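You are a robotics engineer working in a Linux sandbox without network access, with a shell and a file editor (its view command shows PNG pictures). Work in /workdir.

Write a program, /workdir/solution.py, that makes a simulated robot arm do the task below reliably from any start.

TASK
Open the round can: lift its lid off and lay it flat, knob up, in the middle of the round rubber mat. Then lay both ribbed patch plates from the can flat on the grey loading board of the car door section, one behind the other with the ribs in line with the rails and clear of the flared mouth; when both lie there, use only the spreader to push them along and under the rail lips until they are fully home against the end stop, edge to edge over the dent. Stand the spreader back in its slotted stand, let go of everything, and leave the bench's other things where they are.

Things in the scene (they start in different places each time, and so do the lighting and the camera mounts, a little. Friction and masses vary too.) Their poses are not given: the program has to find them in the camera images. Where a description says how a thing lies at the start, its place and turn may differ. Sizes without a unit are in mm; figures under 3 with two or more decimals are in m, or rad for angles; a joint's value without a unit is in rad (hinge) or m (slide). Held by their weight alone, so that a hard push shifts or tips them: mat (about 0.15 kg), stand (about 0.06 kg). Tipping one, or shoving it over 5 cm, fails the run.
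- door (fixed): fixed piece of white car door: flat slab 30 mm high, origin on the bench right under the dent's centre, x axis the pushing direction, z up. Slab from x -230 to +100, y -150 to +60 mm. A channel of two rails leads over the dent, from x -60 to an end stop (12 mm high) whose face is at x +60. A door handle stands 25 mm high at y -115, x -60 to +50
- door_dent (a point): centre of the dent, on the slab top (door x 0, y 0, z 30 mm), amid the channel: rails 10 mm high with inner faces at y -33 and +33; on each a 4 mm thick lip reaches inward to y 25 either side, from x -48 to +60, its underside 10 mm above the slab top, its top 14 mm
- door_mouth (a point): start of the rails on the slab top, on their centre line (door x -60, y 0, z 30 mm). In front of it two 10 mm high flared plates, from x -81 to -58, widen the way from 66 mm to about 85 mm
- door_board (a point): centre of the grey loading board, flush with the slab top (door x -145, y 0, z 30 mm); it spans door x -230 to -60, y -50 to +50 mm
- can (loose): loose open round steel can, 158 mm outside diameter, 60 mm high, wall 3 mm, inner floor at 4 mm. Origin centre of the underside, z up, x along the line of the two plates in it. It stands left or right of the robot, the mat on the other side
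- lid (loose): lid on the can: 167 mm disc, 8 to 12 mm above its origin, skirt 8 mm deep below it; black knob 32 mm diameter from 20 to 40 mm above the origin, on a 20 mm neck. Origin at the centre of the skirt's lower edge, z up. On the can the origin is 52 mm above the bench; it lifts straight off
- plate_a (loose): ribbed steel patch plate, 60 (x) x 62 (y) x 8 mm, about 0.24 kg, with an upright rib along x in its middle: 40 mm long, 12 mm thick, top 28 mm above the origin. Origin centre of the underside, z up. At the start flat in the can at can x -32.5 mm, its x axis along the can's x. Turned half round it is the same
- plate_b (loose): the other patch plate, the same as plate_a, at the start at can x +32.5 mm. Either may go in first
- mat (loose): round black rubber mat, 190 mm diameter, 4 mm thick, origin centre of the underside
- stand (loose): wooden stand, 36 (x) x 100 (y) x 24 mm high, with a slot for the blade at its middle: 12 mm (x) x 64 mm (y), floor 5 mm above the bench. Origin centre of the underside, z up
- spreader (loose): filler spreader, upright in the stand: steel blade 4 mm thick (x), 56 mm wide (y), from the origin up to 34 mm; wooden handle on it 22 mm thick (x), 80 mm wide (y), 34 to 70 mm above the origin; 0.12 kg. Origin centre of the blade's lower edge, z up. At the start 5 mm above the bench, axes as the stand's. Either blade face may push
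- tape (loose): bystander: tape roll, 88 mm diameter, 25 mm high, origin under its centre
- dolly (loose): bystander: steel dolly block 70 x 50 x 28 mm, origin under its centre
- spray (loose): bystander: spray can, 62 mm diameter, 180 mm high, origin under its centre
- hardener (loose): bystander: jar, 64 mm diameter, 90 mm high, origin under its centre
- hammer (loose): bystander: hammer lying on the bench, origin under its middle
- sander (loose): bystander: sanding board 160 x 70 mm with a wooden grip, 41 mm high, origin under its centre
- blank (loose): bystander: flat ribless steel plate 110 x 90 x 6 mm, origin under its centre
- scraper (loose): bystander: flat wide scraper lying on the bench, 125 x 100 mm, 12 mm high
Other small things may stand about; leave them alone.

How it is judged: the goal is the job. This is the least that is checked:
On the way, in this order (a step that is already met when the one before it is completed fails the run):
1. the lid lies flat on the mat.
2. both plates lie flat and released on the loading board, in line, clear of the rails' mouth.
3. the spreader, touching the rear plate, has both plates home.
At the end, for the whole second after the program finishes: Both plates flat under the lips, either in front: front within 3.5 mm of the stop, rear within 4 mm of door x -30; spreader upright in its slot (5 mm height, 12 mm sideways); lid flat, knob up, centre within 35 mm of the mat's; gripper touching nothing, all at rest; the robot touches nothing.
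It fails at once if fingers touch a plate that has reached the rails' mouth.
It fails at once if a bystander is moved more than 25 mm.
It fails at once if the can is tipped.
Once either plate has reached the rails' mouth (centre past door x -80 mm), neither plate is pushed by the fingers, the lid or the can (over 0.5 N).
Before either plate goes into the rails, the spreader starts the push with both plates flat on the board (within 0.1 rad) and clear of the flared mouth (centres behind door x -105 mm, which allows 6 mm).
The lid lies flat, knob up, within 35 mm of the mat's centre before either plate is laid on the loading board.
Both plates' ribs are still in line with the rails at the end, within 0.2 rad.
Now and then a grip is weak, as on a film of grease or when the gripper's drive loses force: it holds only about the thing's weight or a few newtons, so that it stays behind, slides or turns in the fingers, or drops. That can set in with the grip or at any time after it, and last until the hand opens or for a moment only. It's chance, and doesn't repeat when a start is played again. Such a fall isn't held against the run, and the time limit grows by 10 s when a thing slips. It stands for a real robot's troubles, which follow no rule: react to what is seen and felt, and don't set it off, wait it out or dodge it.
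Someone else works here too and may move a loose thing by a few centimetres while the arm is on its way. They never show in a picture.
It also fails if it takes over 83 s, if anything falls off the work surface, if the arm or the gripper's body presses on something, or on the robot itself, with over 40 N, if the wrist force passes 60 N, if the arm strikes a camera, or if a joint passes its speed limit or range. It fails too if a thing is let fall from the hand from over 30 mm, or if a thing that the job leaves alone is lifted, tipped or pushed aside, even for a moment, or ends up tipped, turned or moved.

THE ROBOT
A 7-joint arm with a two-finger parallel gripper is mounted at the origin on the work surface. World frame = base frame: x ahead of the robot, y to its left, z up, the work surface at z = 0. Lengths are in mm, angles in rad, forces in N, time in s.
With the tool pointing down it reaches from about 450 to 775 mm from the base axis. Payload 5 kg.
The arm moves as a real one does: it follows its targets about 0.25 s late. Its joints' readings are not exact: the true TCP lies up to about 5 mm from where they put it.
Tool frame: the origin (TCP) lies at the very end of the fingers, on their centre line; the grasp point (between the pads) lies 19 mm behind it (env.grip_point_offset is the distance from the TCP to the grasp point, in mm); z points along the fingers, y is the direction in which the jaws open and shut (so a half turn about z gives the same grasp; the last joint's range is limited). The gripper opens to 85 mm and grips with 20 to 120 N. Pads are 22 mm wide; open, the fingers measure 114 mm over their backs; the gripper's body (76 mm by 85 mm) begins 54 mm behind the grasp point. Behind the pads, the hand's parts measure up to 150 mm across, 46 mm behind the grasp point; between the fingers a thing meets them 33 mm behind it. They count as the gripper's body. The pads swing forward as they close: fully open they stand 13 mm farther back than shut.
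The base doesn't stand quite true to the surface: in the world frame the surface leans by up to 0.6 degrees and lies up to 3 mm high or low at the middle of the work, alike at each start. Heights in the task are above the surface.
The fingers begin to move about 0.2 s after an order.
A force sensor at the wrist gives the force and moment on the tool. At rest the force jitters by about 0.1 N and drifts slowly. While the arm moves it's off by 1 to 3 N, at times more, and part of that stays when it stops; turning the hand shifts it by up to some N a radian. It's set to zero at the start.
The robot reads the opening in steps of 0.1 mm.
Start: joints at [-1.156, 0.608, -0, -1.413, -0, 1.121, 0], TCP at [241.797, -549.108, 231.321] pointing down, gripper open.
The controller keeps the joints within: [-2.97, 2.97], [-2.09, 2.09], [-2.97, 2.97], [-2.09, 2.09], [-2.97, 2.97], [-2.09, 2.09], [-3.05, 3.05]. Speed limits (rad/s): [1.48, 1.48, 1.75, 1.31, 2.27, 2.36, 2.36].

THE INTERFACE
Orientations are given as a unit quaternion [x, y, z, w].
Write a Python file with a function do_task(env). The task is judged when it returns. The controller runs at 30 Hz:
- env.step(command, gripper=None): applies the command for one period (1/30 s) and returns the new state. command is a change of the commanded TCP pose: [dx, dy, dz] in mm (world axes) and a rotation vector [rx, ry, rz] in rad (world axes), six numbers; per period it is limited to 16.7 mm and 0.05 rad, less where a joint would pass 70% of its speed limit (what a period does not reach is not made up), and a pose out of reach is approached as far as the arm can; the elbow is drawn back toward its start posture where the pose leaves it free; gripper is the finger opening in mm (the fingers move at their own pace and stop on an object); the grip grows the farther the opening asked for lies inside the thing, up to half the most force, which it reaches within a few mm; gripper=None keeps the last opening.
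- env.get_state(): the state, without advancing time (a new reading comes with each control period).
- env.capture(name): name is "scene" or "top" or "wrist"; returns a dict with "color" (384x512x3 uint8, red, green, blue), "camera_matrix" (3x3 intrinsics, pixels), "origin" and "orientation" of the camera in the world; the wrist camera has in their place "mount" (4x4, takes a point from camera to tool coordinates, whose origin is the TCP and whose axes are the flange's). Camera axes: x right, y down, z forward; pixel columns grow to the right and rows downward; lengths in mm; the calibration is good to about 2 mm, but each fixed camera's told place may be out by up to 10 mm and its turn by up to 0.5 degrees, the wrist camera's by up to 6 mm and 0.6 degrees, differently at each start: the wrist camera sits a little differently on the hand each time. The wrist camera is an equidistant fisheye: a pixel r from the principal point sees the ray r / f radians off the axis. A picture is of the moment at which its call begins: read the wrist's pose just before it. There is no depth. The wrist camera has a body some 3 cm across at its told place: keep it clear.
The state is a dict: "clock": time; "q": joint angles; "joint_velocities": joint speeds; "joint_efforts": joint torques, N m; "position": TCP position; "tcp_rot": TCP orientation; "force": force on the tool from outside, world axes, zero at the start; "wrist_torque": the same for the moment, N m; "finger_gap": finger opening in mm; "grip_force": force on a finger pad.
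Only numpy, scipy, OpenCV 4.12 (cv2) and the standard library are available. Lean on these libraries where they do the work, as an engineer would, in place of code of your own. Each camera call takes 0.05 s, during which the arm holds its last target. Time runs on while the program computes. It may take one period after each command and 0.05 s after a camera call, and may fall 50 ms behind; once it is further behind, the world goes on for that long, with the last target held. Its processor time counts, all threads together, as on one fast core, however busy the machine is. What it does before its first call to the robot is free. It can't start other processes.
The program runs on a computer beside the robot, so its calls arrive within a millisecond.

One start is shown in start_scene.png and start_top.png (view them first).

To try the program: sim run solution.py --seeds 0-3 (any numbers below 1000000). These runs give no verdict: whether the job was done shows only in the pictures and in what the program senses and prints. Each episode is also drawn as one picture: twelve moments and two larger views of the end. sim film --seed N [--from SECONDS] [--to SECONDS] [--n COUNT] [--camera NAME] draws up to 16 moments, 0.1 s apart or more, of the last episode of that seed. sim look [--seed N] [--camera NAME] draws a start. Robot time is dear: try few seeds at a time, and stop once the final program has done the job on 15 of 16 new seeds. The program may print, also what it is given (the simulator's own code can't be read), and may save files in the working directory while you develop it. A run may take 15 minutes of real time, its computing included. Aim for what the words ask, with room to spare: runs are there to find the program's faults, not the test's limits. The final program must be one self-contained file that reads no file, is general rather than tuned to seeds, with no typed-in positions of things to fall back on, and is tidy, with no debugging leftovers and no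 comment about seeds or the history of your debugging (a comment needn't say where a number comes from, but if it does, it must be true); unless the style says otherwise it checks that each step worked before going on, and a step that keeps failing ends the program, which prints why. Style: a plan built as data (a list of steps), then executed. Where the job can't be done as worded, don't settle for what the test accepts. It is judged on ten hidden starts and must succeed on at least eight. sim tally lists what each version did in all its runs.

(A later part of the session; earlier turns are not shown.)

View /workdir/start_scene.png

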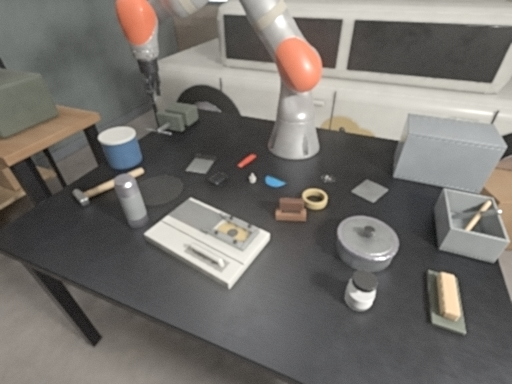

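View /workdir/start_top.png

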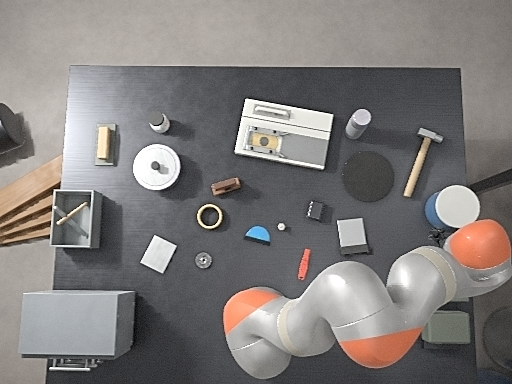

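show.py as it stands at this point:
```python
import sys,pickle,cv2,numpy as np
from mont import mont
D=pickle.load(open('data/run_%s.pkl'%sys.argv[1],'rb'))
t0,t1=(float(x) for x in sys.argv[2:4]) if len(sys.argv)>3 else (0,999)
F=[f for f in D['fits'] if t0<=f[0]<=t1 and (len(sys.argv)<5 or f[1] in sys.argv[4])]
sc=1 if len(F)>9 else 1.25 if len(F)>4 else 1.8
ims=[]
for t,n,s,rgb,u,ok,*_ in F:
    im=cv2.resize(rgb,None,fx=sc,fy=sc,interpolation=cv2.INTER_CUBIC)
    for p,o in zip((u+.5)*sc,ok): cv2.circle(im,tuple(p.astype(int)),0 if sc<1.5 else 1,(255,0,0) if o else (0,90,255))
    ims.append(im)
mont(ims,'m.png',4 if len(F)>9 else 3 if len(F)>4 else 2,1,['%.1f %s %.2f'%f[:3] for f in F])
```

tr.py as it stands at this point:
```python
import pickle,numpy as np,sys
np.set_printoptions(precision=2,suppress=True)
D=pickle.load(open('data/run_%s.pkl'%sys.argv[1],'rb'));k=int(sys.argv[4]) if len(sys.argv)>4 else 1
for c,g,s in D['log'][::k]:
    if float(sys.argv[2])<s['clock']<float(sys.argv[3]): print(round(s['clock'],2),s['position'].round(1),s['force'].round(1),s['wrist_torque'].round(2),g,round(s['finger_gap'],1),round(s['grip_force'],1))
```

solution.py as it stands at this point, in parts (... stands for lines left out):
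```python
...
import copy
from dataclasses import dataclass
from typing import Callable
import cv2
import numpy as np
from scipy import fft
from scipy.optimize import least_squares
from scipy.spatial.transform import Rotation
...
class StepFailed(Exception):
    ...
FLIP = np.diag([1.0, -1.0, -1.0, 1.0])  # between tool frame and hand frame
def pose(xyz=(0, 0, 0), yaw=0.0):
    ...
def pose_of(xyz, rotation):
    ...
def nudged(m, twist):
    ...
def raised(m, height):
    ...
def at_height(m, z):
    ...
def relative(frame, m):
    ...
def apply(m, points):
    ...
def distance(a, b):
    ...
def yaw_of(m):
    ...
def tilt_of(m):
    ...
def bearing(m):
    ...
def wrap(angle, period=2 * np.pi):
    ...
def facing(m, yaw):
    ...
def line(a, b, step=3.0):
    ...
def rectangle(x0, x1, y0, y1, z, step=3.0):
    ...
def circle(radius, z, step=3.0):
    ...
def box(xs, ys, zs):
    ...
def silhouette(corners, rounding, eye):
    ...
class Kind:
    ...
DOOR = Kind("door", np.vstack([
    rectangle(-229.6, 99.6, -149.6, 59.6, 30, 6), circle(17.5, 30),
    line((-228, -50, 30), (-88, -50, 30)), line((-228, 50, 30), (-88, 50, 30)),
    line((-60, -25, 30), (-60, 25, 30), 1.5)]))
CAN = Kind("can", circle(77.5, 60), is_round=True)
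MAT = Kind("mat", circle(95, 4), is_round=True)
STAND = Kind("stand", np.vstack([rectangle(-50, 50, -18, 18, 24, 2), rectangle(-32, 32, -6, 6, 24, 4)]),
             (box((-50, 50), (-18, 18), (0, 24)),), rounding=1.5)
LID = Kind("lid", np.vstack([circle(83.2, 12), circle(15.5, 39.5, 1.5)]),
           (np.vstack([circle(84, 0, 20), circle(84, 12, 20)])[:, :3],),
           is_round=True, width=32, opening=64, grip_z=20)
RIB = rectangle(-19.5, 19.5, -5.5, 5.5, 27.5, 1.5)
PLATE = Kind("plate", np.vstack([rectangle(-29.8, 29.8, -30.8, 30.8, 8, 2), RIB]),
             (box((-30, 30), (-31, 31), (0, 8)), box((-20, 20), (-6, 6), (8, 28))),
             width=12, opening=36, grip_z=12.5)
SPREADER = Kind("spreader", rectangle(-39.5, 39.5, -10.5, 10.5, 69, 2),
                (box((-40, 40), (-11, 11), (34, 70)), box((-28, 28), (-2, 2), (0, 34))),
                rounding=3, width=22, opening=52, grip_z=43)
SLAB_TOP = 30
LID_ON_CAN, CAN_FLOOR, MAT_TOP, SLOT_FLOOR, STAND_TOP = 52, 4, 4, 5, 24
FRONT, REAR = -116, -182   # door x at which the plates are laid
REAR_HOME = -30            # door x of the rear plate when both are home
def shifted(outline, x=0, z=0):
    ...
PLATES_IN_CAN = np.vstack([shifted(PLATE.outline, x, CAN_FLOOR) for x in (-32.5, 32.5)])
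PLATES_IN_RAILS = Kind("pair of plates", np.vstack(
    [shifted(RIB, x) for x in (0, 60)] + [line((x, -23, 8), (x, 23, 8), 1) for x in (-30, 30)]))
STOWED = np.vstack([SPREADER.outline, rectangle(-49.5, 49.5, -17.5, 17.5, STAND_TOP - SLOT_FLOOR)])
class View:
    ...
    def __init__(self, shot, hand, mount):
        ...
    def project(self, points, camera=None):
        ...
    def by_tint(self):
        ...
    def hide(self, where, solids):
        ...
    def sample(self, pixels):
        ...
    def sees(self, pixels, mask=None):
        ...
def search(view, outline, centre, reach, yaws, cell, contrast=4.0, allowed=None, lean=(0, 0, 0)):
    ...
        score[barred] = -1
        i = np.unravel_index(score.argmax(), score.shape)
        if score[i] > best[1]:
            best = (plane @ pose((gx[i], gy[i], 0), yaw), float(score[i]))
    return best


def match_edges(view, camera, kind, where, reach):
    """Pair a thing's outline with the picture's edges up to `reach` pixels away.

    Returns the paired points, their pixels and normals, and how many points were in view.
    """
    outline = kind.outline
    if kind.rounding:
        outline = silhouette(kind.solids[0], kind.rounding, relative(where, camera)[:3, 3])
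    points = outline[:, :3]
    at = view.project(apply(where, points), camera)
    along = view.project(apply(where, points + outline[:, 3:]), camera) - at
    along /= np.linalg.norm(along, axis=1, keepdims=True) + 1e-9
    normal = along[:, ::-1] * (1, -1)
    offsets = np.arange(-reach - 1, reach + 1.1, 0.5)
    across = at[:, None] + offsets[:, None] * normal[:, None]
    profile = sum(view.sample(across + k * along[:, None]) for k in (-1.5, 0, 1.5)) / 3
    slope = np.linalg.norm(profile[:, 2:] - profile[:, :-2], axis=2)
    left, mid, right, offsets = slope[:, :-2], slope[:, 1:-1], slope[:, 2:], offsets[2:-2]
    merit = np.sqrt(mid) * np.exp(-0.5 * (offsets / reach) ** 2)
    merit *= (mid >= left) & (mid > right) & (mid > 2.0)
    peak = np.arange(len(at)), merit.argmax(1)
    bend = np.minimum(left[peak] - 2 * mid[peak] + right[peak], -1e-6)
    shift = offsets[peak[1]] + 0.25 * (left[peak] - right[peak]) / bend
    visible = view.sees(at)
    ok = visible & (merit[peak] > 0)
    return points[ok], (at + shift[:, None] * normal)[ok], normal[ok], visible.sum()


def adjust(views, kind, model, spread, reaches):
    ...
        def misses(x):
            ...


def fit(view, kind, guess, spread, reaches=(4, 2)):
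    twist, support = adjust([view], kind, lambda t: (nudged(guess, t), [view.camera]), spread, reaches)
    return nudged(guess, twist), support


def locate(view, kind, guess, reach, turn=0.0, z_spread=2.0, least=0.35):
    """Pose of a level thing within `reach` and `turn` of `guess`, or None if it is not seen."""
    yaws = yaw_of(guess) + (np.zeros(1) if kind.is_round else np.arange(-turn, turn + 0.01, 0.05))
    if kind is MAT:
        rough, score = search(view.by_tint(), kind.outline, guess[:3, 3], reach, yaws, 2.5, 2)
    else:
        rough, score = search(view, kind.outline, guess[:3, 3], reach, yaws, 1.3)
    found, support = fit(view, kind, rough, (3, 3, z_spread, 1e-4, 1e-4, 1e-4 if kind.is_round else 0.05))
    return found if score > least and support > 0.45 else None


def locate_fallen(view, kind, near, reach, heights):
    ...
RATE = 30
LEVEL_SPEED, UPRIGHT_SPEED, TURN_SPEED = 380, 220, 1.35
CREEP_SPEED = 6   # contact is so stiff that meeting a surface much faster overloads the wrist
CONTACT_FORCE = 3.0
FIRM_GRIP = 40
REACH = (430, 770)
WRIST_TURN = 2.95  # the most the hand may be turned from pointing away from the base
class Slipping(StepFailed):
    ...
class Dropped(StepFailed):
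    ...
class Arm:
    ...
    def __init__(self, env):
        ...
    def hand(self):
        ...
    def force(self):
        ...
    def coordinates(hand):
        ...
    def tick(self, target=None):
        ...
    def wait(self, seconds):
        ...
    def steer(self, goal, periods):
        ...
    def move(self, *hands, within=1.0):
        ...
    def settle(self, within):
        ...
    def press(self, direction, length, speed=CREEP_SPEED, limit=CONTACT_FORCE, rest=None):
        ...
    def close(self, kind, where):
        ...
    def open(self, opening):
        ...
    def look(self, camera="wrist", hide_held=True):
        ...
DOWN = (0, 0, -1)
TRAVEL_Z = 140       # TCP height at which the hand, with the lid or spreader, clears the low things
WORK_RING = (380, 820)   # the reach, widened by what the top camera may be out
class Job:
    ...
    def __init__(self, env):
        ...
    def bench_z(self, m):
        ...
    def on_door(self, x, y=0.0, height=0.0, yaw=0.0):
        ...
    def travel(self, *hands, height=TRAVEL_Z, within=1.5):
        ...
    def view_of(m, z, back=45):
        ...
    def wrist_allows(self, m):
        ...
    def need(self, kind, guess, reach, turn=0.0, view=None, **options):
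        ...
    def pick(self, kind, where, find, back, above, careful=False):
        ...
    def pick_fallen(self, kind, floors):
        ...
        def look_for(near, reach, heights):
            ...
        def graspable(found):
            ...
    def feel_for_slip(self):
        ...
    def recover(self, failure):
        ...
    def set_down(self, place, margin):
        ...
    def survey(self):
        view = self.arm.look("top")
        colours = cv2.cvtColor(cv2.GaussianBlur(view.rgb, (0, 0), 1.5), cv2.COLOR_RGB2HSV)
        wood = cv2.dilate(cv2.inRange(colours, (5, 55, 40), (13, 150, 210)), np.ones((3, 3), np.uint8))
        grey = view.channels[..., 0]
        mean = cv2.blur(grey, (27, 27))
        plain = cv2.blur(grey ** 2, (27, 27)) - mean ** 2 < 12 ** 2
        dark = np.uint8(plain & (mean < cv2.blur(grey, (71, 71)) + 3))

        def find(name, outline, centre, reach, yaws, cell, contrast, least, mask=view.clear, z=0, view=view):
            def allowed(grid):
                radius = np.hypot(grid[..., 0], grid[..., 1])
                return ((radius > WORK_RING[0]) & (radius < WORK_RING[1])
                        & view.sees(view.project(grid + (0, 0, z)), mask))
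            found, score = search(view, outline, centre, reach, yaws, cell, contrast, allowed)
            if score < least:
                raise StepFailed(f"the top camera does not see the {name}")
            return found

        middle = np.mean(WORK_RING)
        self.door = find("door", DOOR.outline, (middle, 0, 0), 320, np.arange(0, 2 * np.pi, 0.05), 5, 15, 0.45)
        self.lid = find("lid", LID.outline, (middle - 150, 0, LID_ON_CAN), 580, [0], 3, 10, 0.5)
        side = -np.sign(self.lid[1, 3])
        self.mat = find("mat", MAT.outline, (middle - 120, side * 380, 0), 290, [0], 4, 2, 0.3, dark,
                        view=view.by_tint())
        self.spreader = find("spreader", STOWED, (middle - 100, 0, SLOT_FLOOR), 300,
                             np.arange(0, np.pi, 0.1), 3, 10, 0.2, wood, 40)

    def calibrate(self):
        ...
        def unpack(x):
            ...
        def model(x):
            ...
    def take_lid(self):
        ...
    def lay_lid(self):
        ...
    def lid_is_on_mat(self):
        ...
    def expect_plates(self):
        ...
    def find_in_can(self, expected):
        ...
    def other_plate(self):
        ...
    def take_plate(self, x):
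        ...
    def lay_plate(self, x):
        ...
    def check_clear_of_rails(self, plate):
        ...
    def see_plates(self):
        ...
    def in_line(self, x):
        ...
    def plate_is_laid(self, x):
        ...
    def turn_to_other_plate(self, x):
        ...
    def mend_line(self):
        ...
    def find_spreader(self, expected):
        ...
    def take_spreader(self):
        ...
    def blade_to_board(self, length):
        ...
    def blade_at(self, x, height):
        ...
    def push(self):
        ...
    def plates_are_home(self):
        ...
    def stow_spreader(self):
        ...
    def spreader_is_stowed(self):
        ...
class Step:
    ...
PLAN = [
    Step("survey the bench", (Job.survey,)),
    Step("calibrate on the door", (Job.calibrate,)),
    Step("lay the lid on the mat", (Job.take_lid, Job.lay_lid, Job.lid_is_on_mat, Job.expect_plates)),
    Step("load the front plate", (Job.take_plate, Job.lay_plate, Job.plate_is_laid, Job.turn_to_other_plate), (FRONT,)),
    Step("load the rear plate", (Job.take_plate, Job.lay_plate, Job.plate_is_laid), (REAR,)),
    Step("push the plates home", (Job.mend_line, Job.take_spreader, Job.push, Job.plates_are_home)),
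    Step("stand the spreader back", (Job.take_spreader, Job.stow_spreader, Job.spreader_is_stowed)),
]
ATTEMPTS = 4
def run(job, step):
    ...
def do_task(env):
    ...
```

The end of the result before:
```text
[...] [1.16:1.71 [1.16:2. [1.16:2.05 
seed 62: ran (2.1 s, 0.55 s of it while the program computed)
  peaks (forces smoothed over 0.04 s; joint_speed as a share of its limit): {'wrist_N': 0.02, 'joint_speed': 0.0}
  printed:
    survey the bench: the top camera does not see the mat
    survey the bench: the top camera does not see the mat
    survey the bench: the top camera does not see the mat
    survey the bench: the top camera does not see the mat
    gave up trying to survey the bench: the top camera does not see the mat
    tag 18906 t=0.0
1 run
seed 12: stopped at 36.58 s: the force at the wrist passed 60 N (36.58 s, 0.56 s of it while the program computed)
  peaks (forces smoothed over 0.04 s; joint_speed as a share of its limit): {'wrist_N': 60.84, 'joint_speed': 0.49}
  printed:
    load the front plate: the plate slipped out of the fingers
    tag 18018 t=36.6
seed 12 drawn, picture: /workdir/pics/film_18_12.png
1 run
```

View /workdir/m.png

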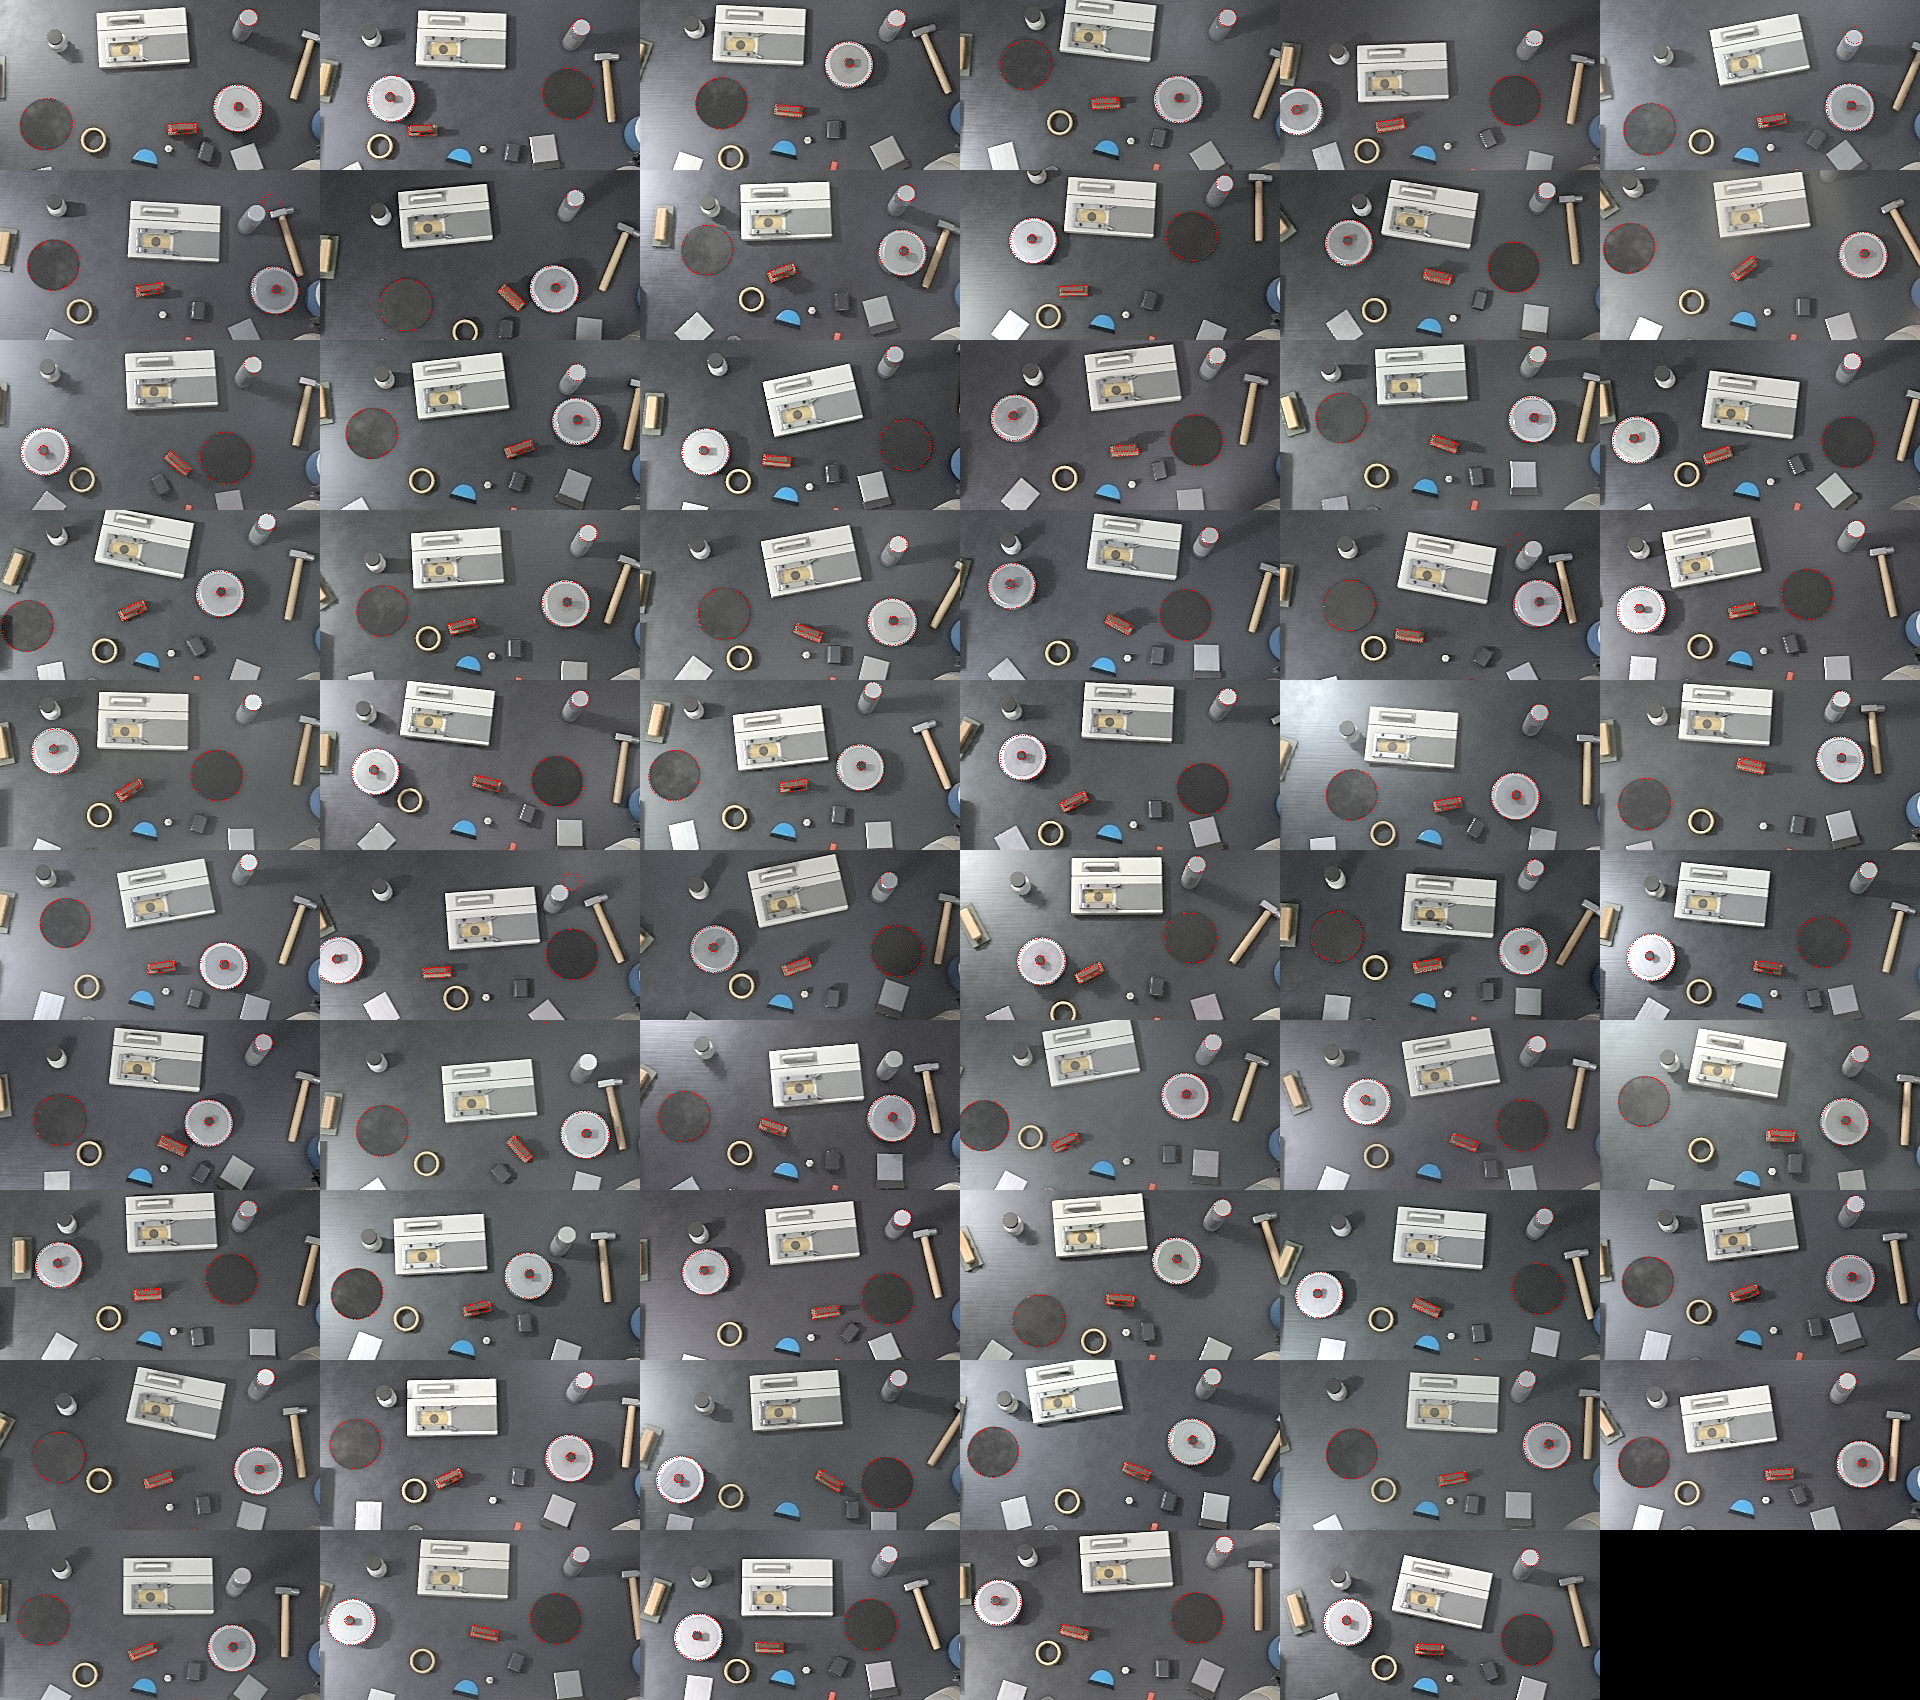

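```bash
cd /workdir; grep -v search data/run_18018.txt | sed -n 17,70p; python3 tr.py 18018 35.9 37; python3 show.py 18018 24 99
```

View /workdir/m.png

```text
 18.9 take_plate (-116,)
 21.7    fit can [ 526.4 -287.4    2.8] [ -0.    0.  -56.2] sup 0.89 inhand [ 38.2  -0.6 -84.5] [ 0.  -0.  -0.1]
 21.7    fit plate [ 507.7 -259.6    6.7] [ -0.   -0.  -53.7] sup 0.96 inhand [  4.6  -0.6 -80.6] [ 0.  -0.   2.5]
 23.3    close -> None [ 507.8 -259.7   19.4] [  0.   -0.  -53.7] F [-1.4  0.5  8.4] gap 10.4 grip 61 []
 23.3 lay_plate (-116,)
 24.7 !! the plate slipped out of the fingers
 25.0 take_plate (-116,)
 25.8    fit plate [ 548.8 -302.9   29.8] [  3.4   0.4 -53.5] sup 0.97 inhand [  67.5 -108.2 -143.4] [  3.4   0.4 -46.2]
 25.8    fit plate [ 548.9 -303.    29.9] [  3.5  -1.  -53.4] sup 0.96 inhand [  67.7 -108.2 -143.4] [  3.5  -1.  -46.1]
 25.8    fit plate [ 543.5 -305.9   33.6] [-11.    2.3 -55.4] sup 0.79 inhand [  62.6 -111.8 -139.6] [-11.    2.3 -48.1]
 25.8    fit plate [ 555.9 -299.7   25.1] [ 26.8  -5.  -52.1] sup 0.76 inhand [  74.1 -104.1 -148.2] [ 26.8  -5.  -44.8]
 25.8    fit plate [ 546.6 -306.    24. ] [-22.7  -0.3 -54.5] sup 0.77 inhand [  65.8 -111.5 -149.2] [-22.7  -0.3 -47.2]
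 27.4    fit plate [ 547.8 -321.3   27.6] [ -5.7  -8.6 -53.4] sup 0.87 inhand [ 30.  -12.1 -94.7] [-5.7 -8.6 -0.2]
 27.4    fit plate [ 550.3 -316.5   21.1] [  4.2   1.3 -54.1] sup 0.94 inhand [  27.7   -7.2 -101.1] [ 4.2  1.3 -1. ]
 27.4    fit plate [ 543.7 -315.7   22.2] [ -5.8  12.6 -53.5] sup 0.86 inhand [  23.   -12.  -100.1] [-5.8 12.6 -0.3]
 27.4    fit plate [ 547.2 -312.3   19.7] [  4.   11.4 -53.9] sup 0.96 inhand [  22.4   -7.1 -102.5] [ 4.  11.4 -0.7]
 27.4    fit plate [ 549.7 -315.5   20.4] [  4.4  -9.9 -54.9] sup 0.91 inhand [  26.5   -7.1 -101.8] [ 4.5 -9.9 -1.7]
 30.9    press -> False [ 548.  -314.8   32.1] [  4.   11.4 -53.9] F [-0.2  0.1 -0.2] gap 36.1 grip 0 [6]
 31.4    close -> None [ 548.  -314.8   32.1] [  4.   11.4 -53.9] F [-1.6 -0.1  5.4] gap 9.0 grip 59 []
 32.6 lay_plate (-116,)
 35.7    fit plate [598.9 -61.5  76.9] [ 0.3  1.  82.7] sup 0.69 inhand [ -0.8   0.5 -13. ] [-0.   0.2  0.2]
 35.7    fit plate [599.4 -58.2  76.5] [ 0.3 -1.1 82.7] sup 0.97 inhand [  2.6   0.5 -13.3] [ 0.  -1.9  0.2]
 35.7    fit plate [599.4 -58.   76.2] [ 0.3 -1.5 82.7] sup 0.93 inhand [  2.7   0.5 -13.6] [ 0.1 -2.2  0.2]
 35.7    fit plate [600.  -60.6  60.1] [ 0.3 -9.6 82.7] sup 0.93 inhand [  0.4  -0.6 -29.7] [ -0.  -10.3   0.3]
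 35.7    fit plate [599.3 -64.1  64.2] [ 0.1  7.6 82. ] sup 0.85 inhand [ -3.1  -0.3 -25.7] [-0.1  6.8 -0.5]
 35.7    fit plate [599.9 -60.   62.3] [ 0.2  2.6 82. ] sup 0.79 inhand [  1.   -0.4 -27.5] [-0.1  1.9 -0.5]
 35.7    feel_for_slip -> 8 [599.6 -60.6  89.8] [ 0.3  0.7 82.5] F [ 0.2  0.1 -2. ] gap 8.9 grip 59 []
 36.6 end
35.92 [599.8 -61.1  88.5] [-0.  -0.4 -1.3] [ 0.    0.01 -0.01] 0 8.9 58.6
35.96 [599.8 -61.3  87. ] [ 0.4  0.  -2.1] [ 0.01  0.01 -0.01] 0 8.9 58.6
35.99 [599.8 -61.6  85.2] [-0.   0.5 -1.9] [ 0.01  0.01 -0.01] 0 8.9 58.6
36.02 [599.8 -61.8  83.1] [ 0.6  0.5 -1.3] [ 0.03  0.   -0.01] 0 8.9 58.6
36.06 [599.9 -62.   80.6] [ 0.2  0.7 -1.2] [0.04 0.01 0.  ] 0 8.9 58.6
36.09 [600.  -62.1  77.7] [ 0.3 -0.5 -1.5] [ 0.04 -0.01  0.  ] 0 8.9 58.6
36.12 [600.  -62.3  74.4] [ 0.5 -0.2 -2.7] [ 0.04 -0.01 -0.  ] 0 8.9 58.5
36.16 [599.9 -62.4  71.2] [ 0.7  0.6 -3. ] [ 0.05 -0.02 -0.01] 0 8.9 58.5
36.19 [599.9 -62.5  68.2] [ 0.6  0.5 -2.4] [ 0.05 -0.   -0.01] 0 8.9 58.5
36.23 [599.9 -62.5  65.7] [ 1.4  1.2 -0.2] [ 0.09 -0.02 -0.01] 0 8.9 58.8
36.26 [599.9 -62.6  63.7] [1.4 1.9 4.8] [ 0.13  0.02 -0.01] 0 8.9 59.8
36.29 [600.  -62.6  62.2] [ 0.7  2.6 11. ] [ 0.22  0.22 -0.04] 0 8.9 60.8
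36.33 [600.2 -62.6  61.1] [ 0.5  4.2 16.8] [ 0.26  0.3  -0.04] 0 8.9 61.6
36.36 [600.3 -62.5  60.3] [ 0.3  4.8 21.3] [ 0.31  0.36 -0.05] 0 8.9 62.1
36.39 [600.5 -62.5  59.6] [-0.5  5.2 25.4] [ 0.36  0.43 -0.06] 0 8.9 62.5
36.42 [600.6 -62.5  59.2] [-0.3  6.4 33.9] [0.59 0.39 0.01] 0 8.9 64.7
36.46 [600.7 -62.5  59. ] [-5.9  6.3 47.5] [ 0.42  1.58 -0.03] 0 8.9 66.5
36.49 [600.8 -62.5  58.9] [-7.8  6.5 53.8] [ 0.41  2.03 -0.05] 0 8.9 67.3
36.52 [600.8 -62.5  58.8] [-9.1  6.5 58.9] [ 0.4   2.36 -0.06] 0 8.9 68.0
36.56 [600.8 -62.6  58.8] [-10.2   6.5  62.4] [ 0.41  2.59 -0.08] 0 8.9 68.5
```

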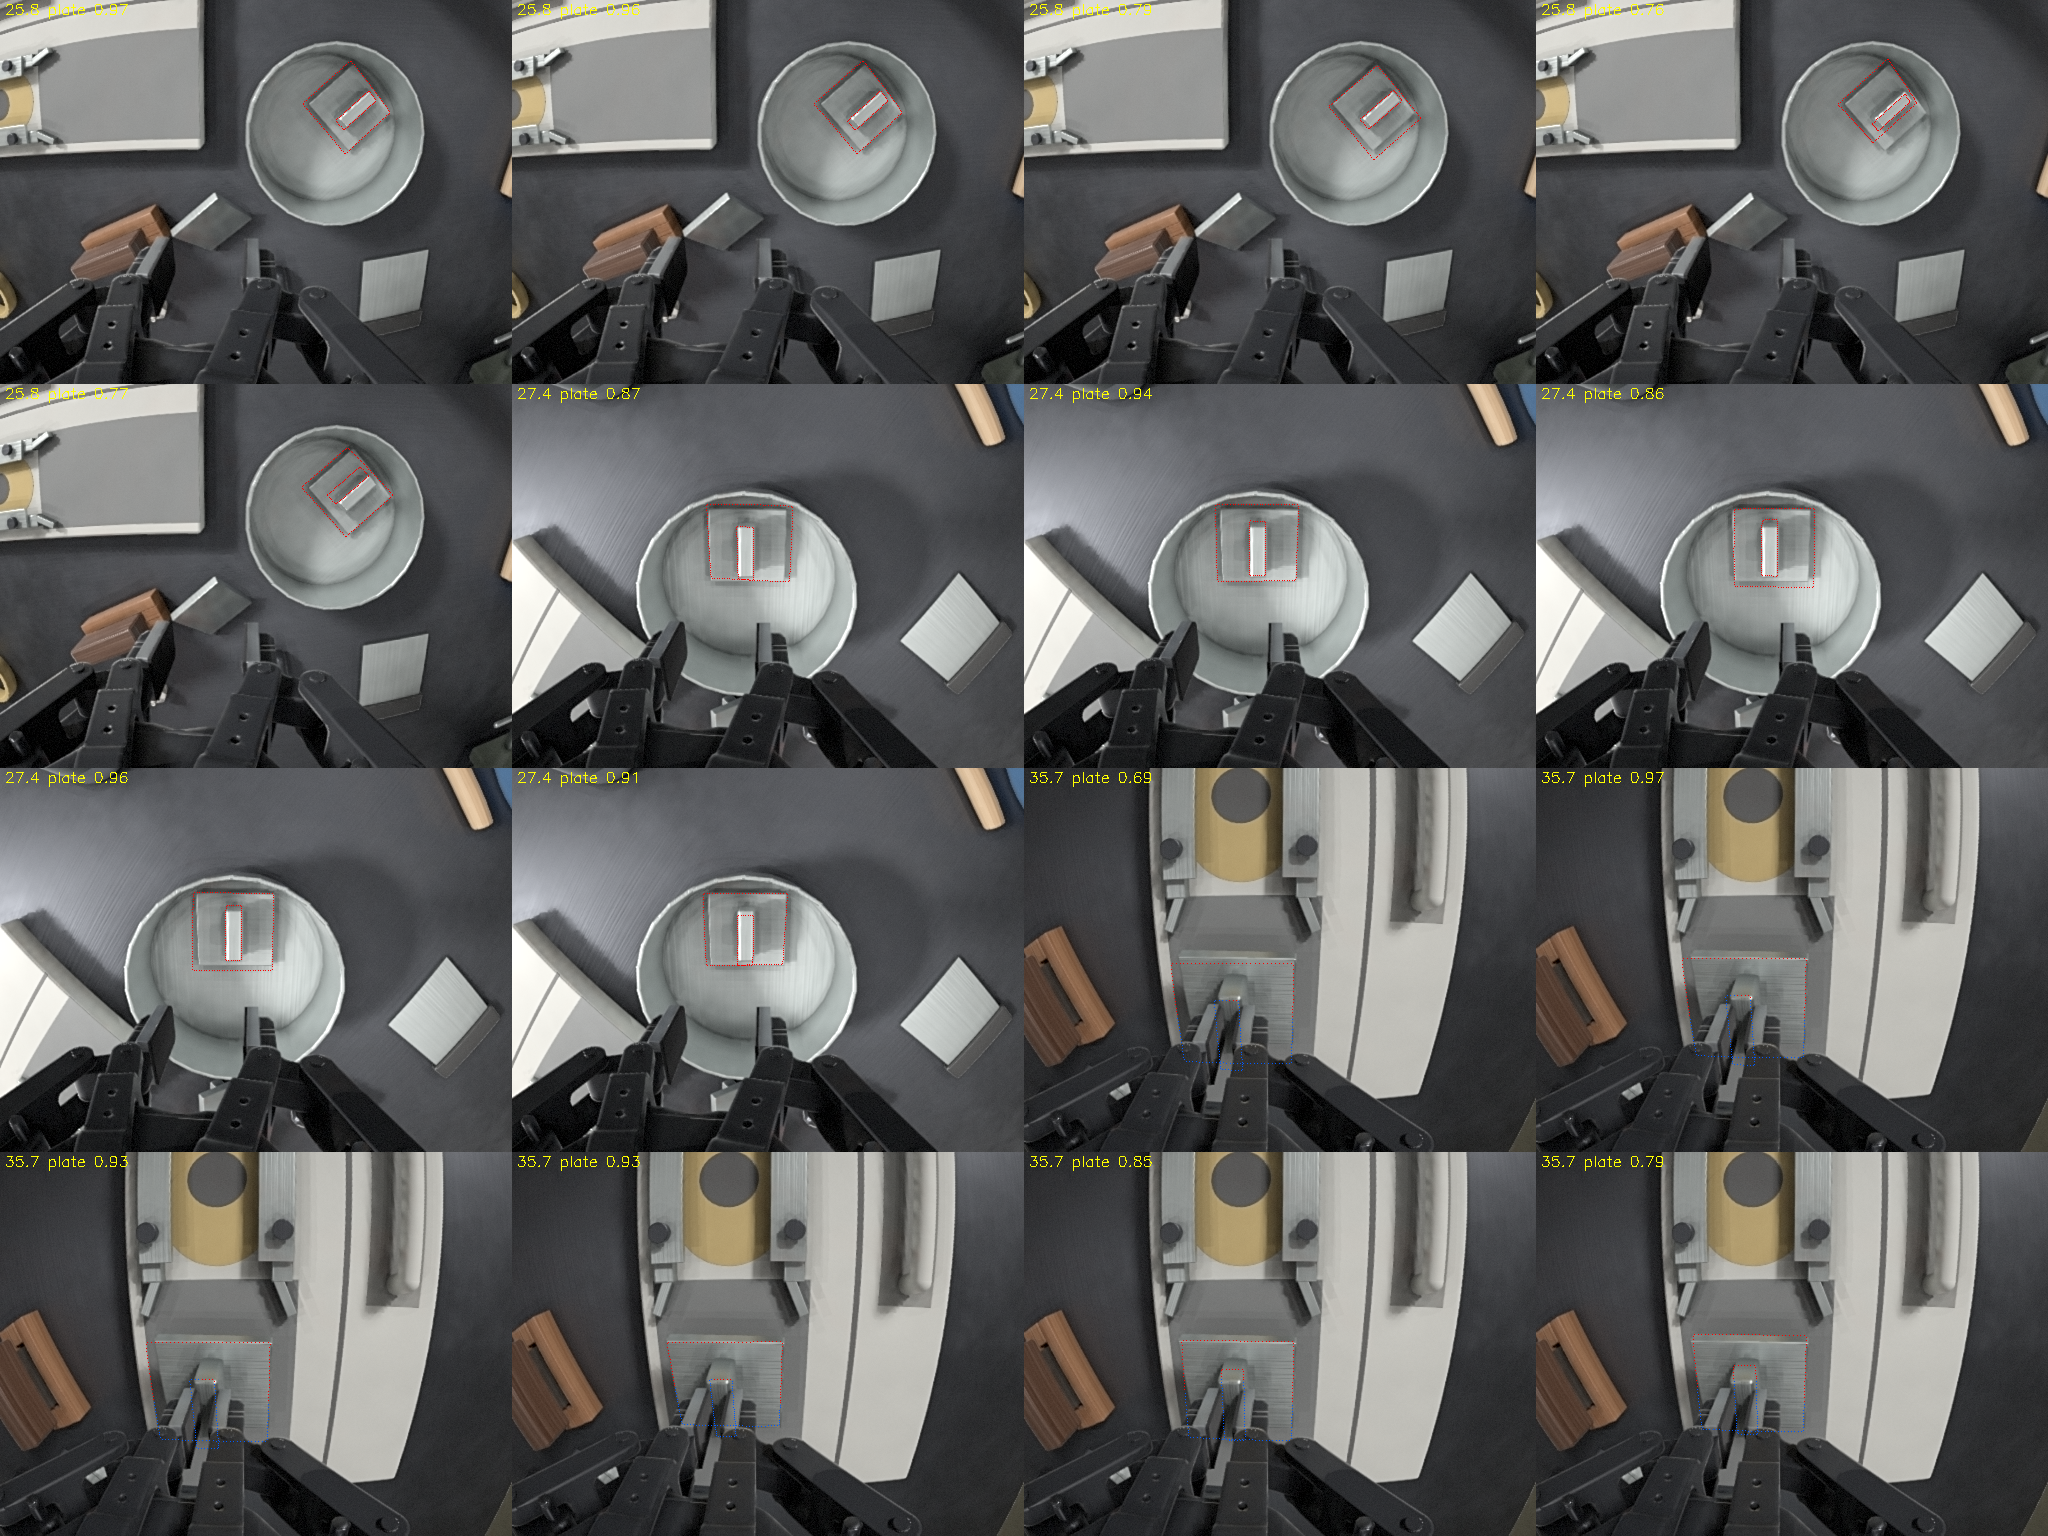

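```bash
cd /workdir; python3 - <<'E'
s=open('solution.py').read()
def rep(a,b,n=1):
    global s
    assert s.count(a)==n,(a,s.count(a))
    s=s.replace(a,b)
def between(a,b,new):
    global s
    i=s.index(a);j=s.index(b,i);s=s[:i]+new+s[j:]
rep('''        dark = np.uint8(plain & (mean < cv2.blur(grey, (71, 71)) + 3))
''','''        dark = np.uint8(plain & (mean < 160))
''')
rep('''def locate(view''','''def sharpness(view, kind, where):
    """How crisp the picture's edges are right on the outline (0 to 1); shadows and grain score low."""
    at, _, normal = project_outline(view, view.camera, kind, where)[1:]
    step = view.sample((at + normal)[None]) - view.sample((at - normal)[None])
    slope = np.linalg.norm(step[0], axis=1)[view.sees(at)]
    return (slope / (slope + 20)).sum() / max(len(slope), 30)


def locate(view''')
between("def match_edges","    offsets = np.arange(-reach",'''def project_outline(view, camera, kind, where):
    """A thing's outline points, with their pixels and the directions along and across it there."""
    outline = kind.outline
    if kind.rounding:
        outline = silhouette(kind.solids[0], kind.rounding, relative(where, camera)[:3, 3])
    points = outline[:, :3]
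    at = view.project(apply(where, points), camera)
    along = view.project(apply(where, points + outline[:, 3:]), camera) - at
    along /= np.linalg.norm(along, axis=1, keepdims=True) + 1e-9
    return points, at, along, along[:, ::-1] * (1, -1)


def match_edges(view, camera, kind, where, reach):
    """Pair a thing's outline with the picture's edges up to `reach` pixels away.

    Returns the paired points, their pixels and normals, and how many points were in view.
    """
    points, at, along, normal = project_outline(view, camera, kind, where)
''')
open('solution.py','w').write(s)
E
cat > t6.py <<'E'
from solution import *
import solution,pickle,sys
np.set_printoptions(precision=1,suppress=True)
K={k.name:k for k in (PLATE,LID,SPREADER)}
def mk(D,f):
    n,st,c=[c for c in D['caps'] if c[2]['color'] is f[3]][0]
    hand=pose_of(st['position'],Rotation.from_quat(st['tcp_rot']))@FLIP
    class E:
        def get_state(s):return st
        def capture(s,n):return c
    a=Arm(E());a.mount=relative(hand,f[6]);return a.look()
if __name__=='__main__':
  for tag,t0,t1 in (('18018',21,99),('19643',22,29),('20594',30,45)):
    D=pickle.load(open('data/run_%s.pkl'%tag,'rb'))
    for f in D['fits']:
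        if t0<f[0]<t1 and f[1] in K:
            print(tag,'%.1f sup %.2f sharp %.2f'%(f[0],f[2],sharpness(mk(D,f),K[f[1]],f[7])),f[7][:3,3],'%.2f'%tilt_of(f[7]))
  D=pickle.load(open('data/run_18018.pkl','rb'))
  for t in (25.8,27.4):
    v=mk(D,[f for f in D['fits'] if abs(f[0]-t)<.1][0]);p=locate(v,PLATE,pose((545,-315,6.8),-.94),15,.2,.5);print(p[:3,3],sharpness(v,PLATE,p))
E
python3 t6.py;python3 t4.py | grep -E "^(62|\[0|looks)"
```

```text
18018 21.7 sup 0.96 sharp 0.68 [ 507.7 -259.6    6.7] 0.00
18018 25.8 sup 0.97 sharp 0.56 [ 548.8 -302.9   29.8] 0.06
18018 25.8 sup 0.96 sharp 0.56 [ 548.9 -303.    29.9] 0.06
18018 25.8 sup 0.79 sharp 0.51 [ 543.5 -305.9   33.6] 0.20
18018 25.8 sup 0.76 sharp 0.44 [ 555.9 -299.7   25.1] 0.47
18018 25.8 sup 0.77 sharp 0.44 [ 546.6 -306.    24. ] 0.40
18018 27.4 sup 0.87 sharp 0.55 [ 547.8 -321.3   27.6] 0.18
18018 27.4 sup 0.94 sharp 0.57 [ 550.3 -316.5   21.1] 0.08
18018 27.4 sup 0.86 sharp 0.52 [ 543.7 -315.7   22.2] 0.24
18018 27.4 sup 0.96 sharp 0.54 [ 547.2 -312.3   19.7] 0.21
18018 27.4 sup 0.91 sharp 0.57 [ 549.7 -315.5   20.4] 0.19
18018 35.7 sup 0.69 sharp 0.36 [598.9 -61.5  76.9] 0.02
18018 35.7 sup 0.97 sharp 0.51 [599.4 -58.2  76.5] 0.02
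18018 35.7 sup 0.93 sharp 0.50 [599.4 -58.   76.2] 0.03
18018 35.7 sup 0.93 sharp 0.46 [600.  -60.6  60.1] 0.17
18018 35.7 sup 0.85 sharp 0.44 [599.3 -64.1  64.2] 0.13
18018 35.7 sup 0.79 sharp 0.40 [599.9 -60.   62.3] 0.05
19643 22.2 sup 0.89 sharp 0.66 [ 590.5 -397.1    6.3] 0.00
19643 26.6 sup 0.68 sharp 0.52 [ 657.3 -181.2   41.4] 0.45
19643 26.6 sup 0.64 sharp 0.44 [ 658.2 -177.7   37.1] 0.25
19643 26.6 sup 0.55 sharp 0.43 [ 655.6 -176.1   38.1] 0.41
19643 26.6 sup 0.69 sharp 0.50 [ 650.9 -184.3   22.3] 0.53
19643 26.6 sup 0.63 sharp 0.47 [ 655.5 -180.    29. ] 0.36
19643 28.5 sup 0.63 sharp 0.47 [ 658.4 -181.6   37. ] 0.36
19643 28.5 sup 0.51 sharp 0.36 [ 656.1 -176.5   35.4] 0.28
19643 28.5 sup 0.60 sharp 0.41 [ 655.3 -179.1   36.6] 0.37
19643 28.5 sup 0.53 sharp 0.35 [ 657.6 -177.4   32.1] 0.06
19643 28.5 sup 0.53 sharp 0.34 [ 657.7 -176.1   39.7] 0.21
20594 30.7 sup 0.96 sharp 0.63 [ 498.2 -390.4    6. ] 0.00
20594 34.4 sup 1.00 sharp 0.66 [ 500.9 -388.5    5.5] 0.02
20594 34.4 sup 0.95 sharp 0.61 [ 499.5 -387.9    5.1] 0.27
20594 34.4 sup 1.00 sharp 0.66 [ 501.1 -388.6    6.1] 0.03
20594 34.4 sup 0.93 sharp 0.55 [ 507.8 -387.4   28.4] 0.07
20594 34.4 sup 0.88 sharp 0.55 [ 505.  -390.7    5.1] 0.33
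20594 35.8 sup 0.96 sharp 0.62 [ 501.1 -387.8    5.8] 0.02
20594 35.8 sup 0.96 sharp 0.62 [ 501.  -387.8    5.6] 0.01
20594 35.8 sup 0.81 sharp 0.50 [ 504.5 -389.4    5.7] 0.24
20594 35.8 sup 0.71 sharp 0.40 [ 500.5 -386.7    7.7] 0.27
20594 35.8 sup 0.69 sharp 0.40 [ 502.6 -387.7    6.6] 0.25
20594 41.3 sup 1.00 sharp 0.67 [ 603.1 -189.7   78. ] 0.00
20594 44.7 sup 0.87 sharp 0.67 [ 616.9 -125.    34.4] 0.00
20594 44.7 sup 0.85 sharp 0.65 [ 604.7 -190.1   34.3] 0.00
[ 546.5 -313.5    6.8] 0.6577628
[ 546.2 -313.2    6.7] 0.65643793
62 0.75 0.92 0.79 0.55 spray [ 727. -336.] 0.90 door [-413.  -61.] can 214 path 192 r 589 614 452
[0.65 0.78 0.56 0.34]
Traceback (most recent call last):
  File "/workdir/t4.py", line 31, in <module>
    q=np.array([s['q'] for c,g,s in pickle.load(open(f,'rb'))['log']]);print(abs(q).max(0))
                                                                             ~~~~~~~~~~^^^
ValueError: zero-size array to reduction operation maximum which has no identity
```

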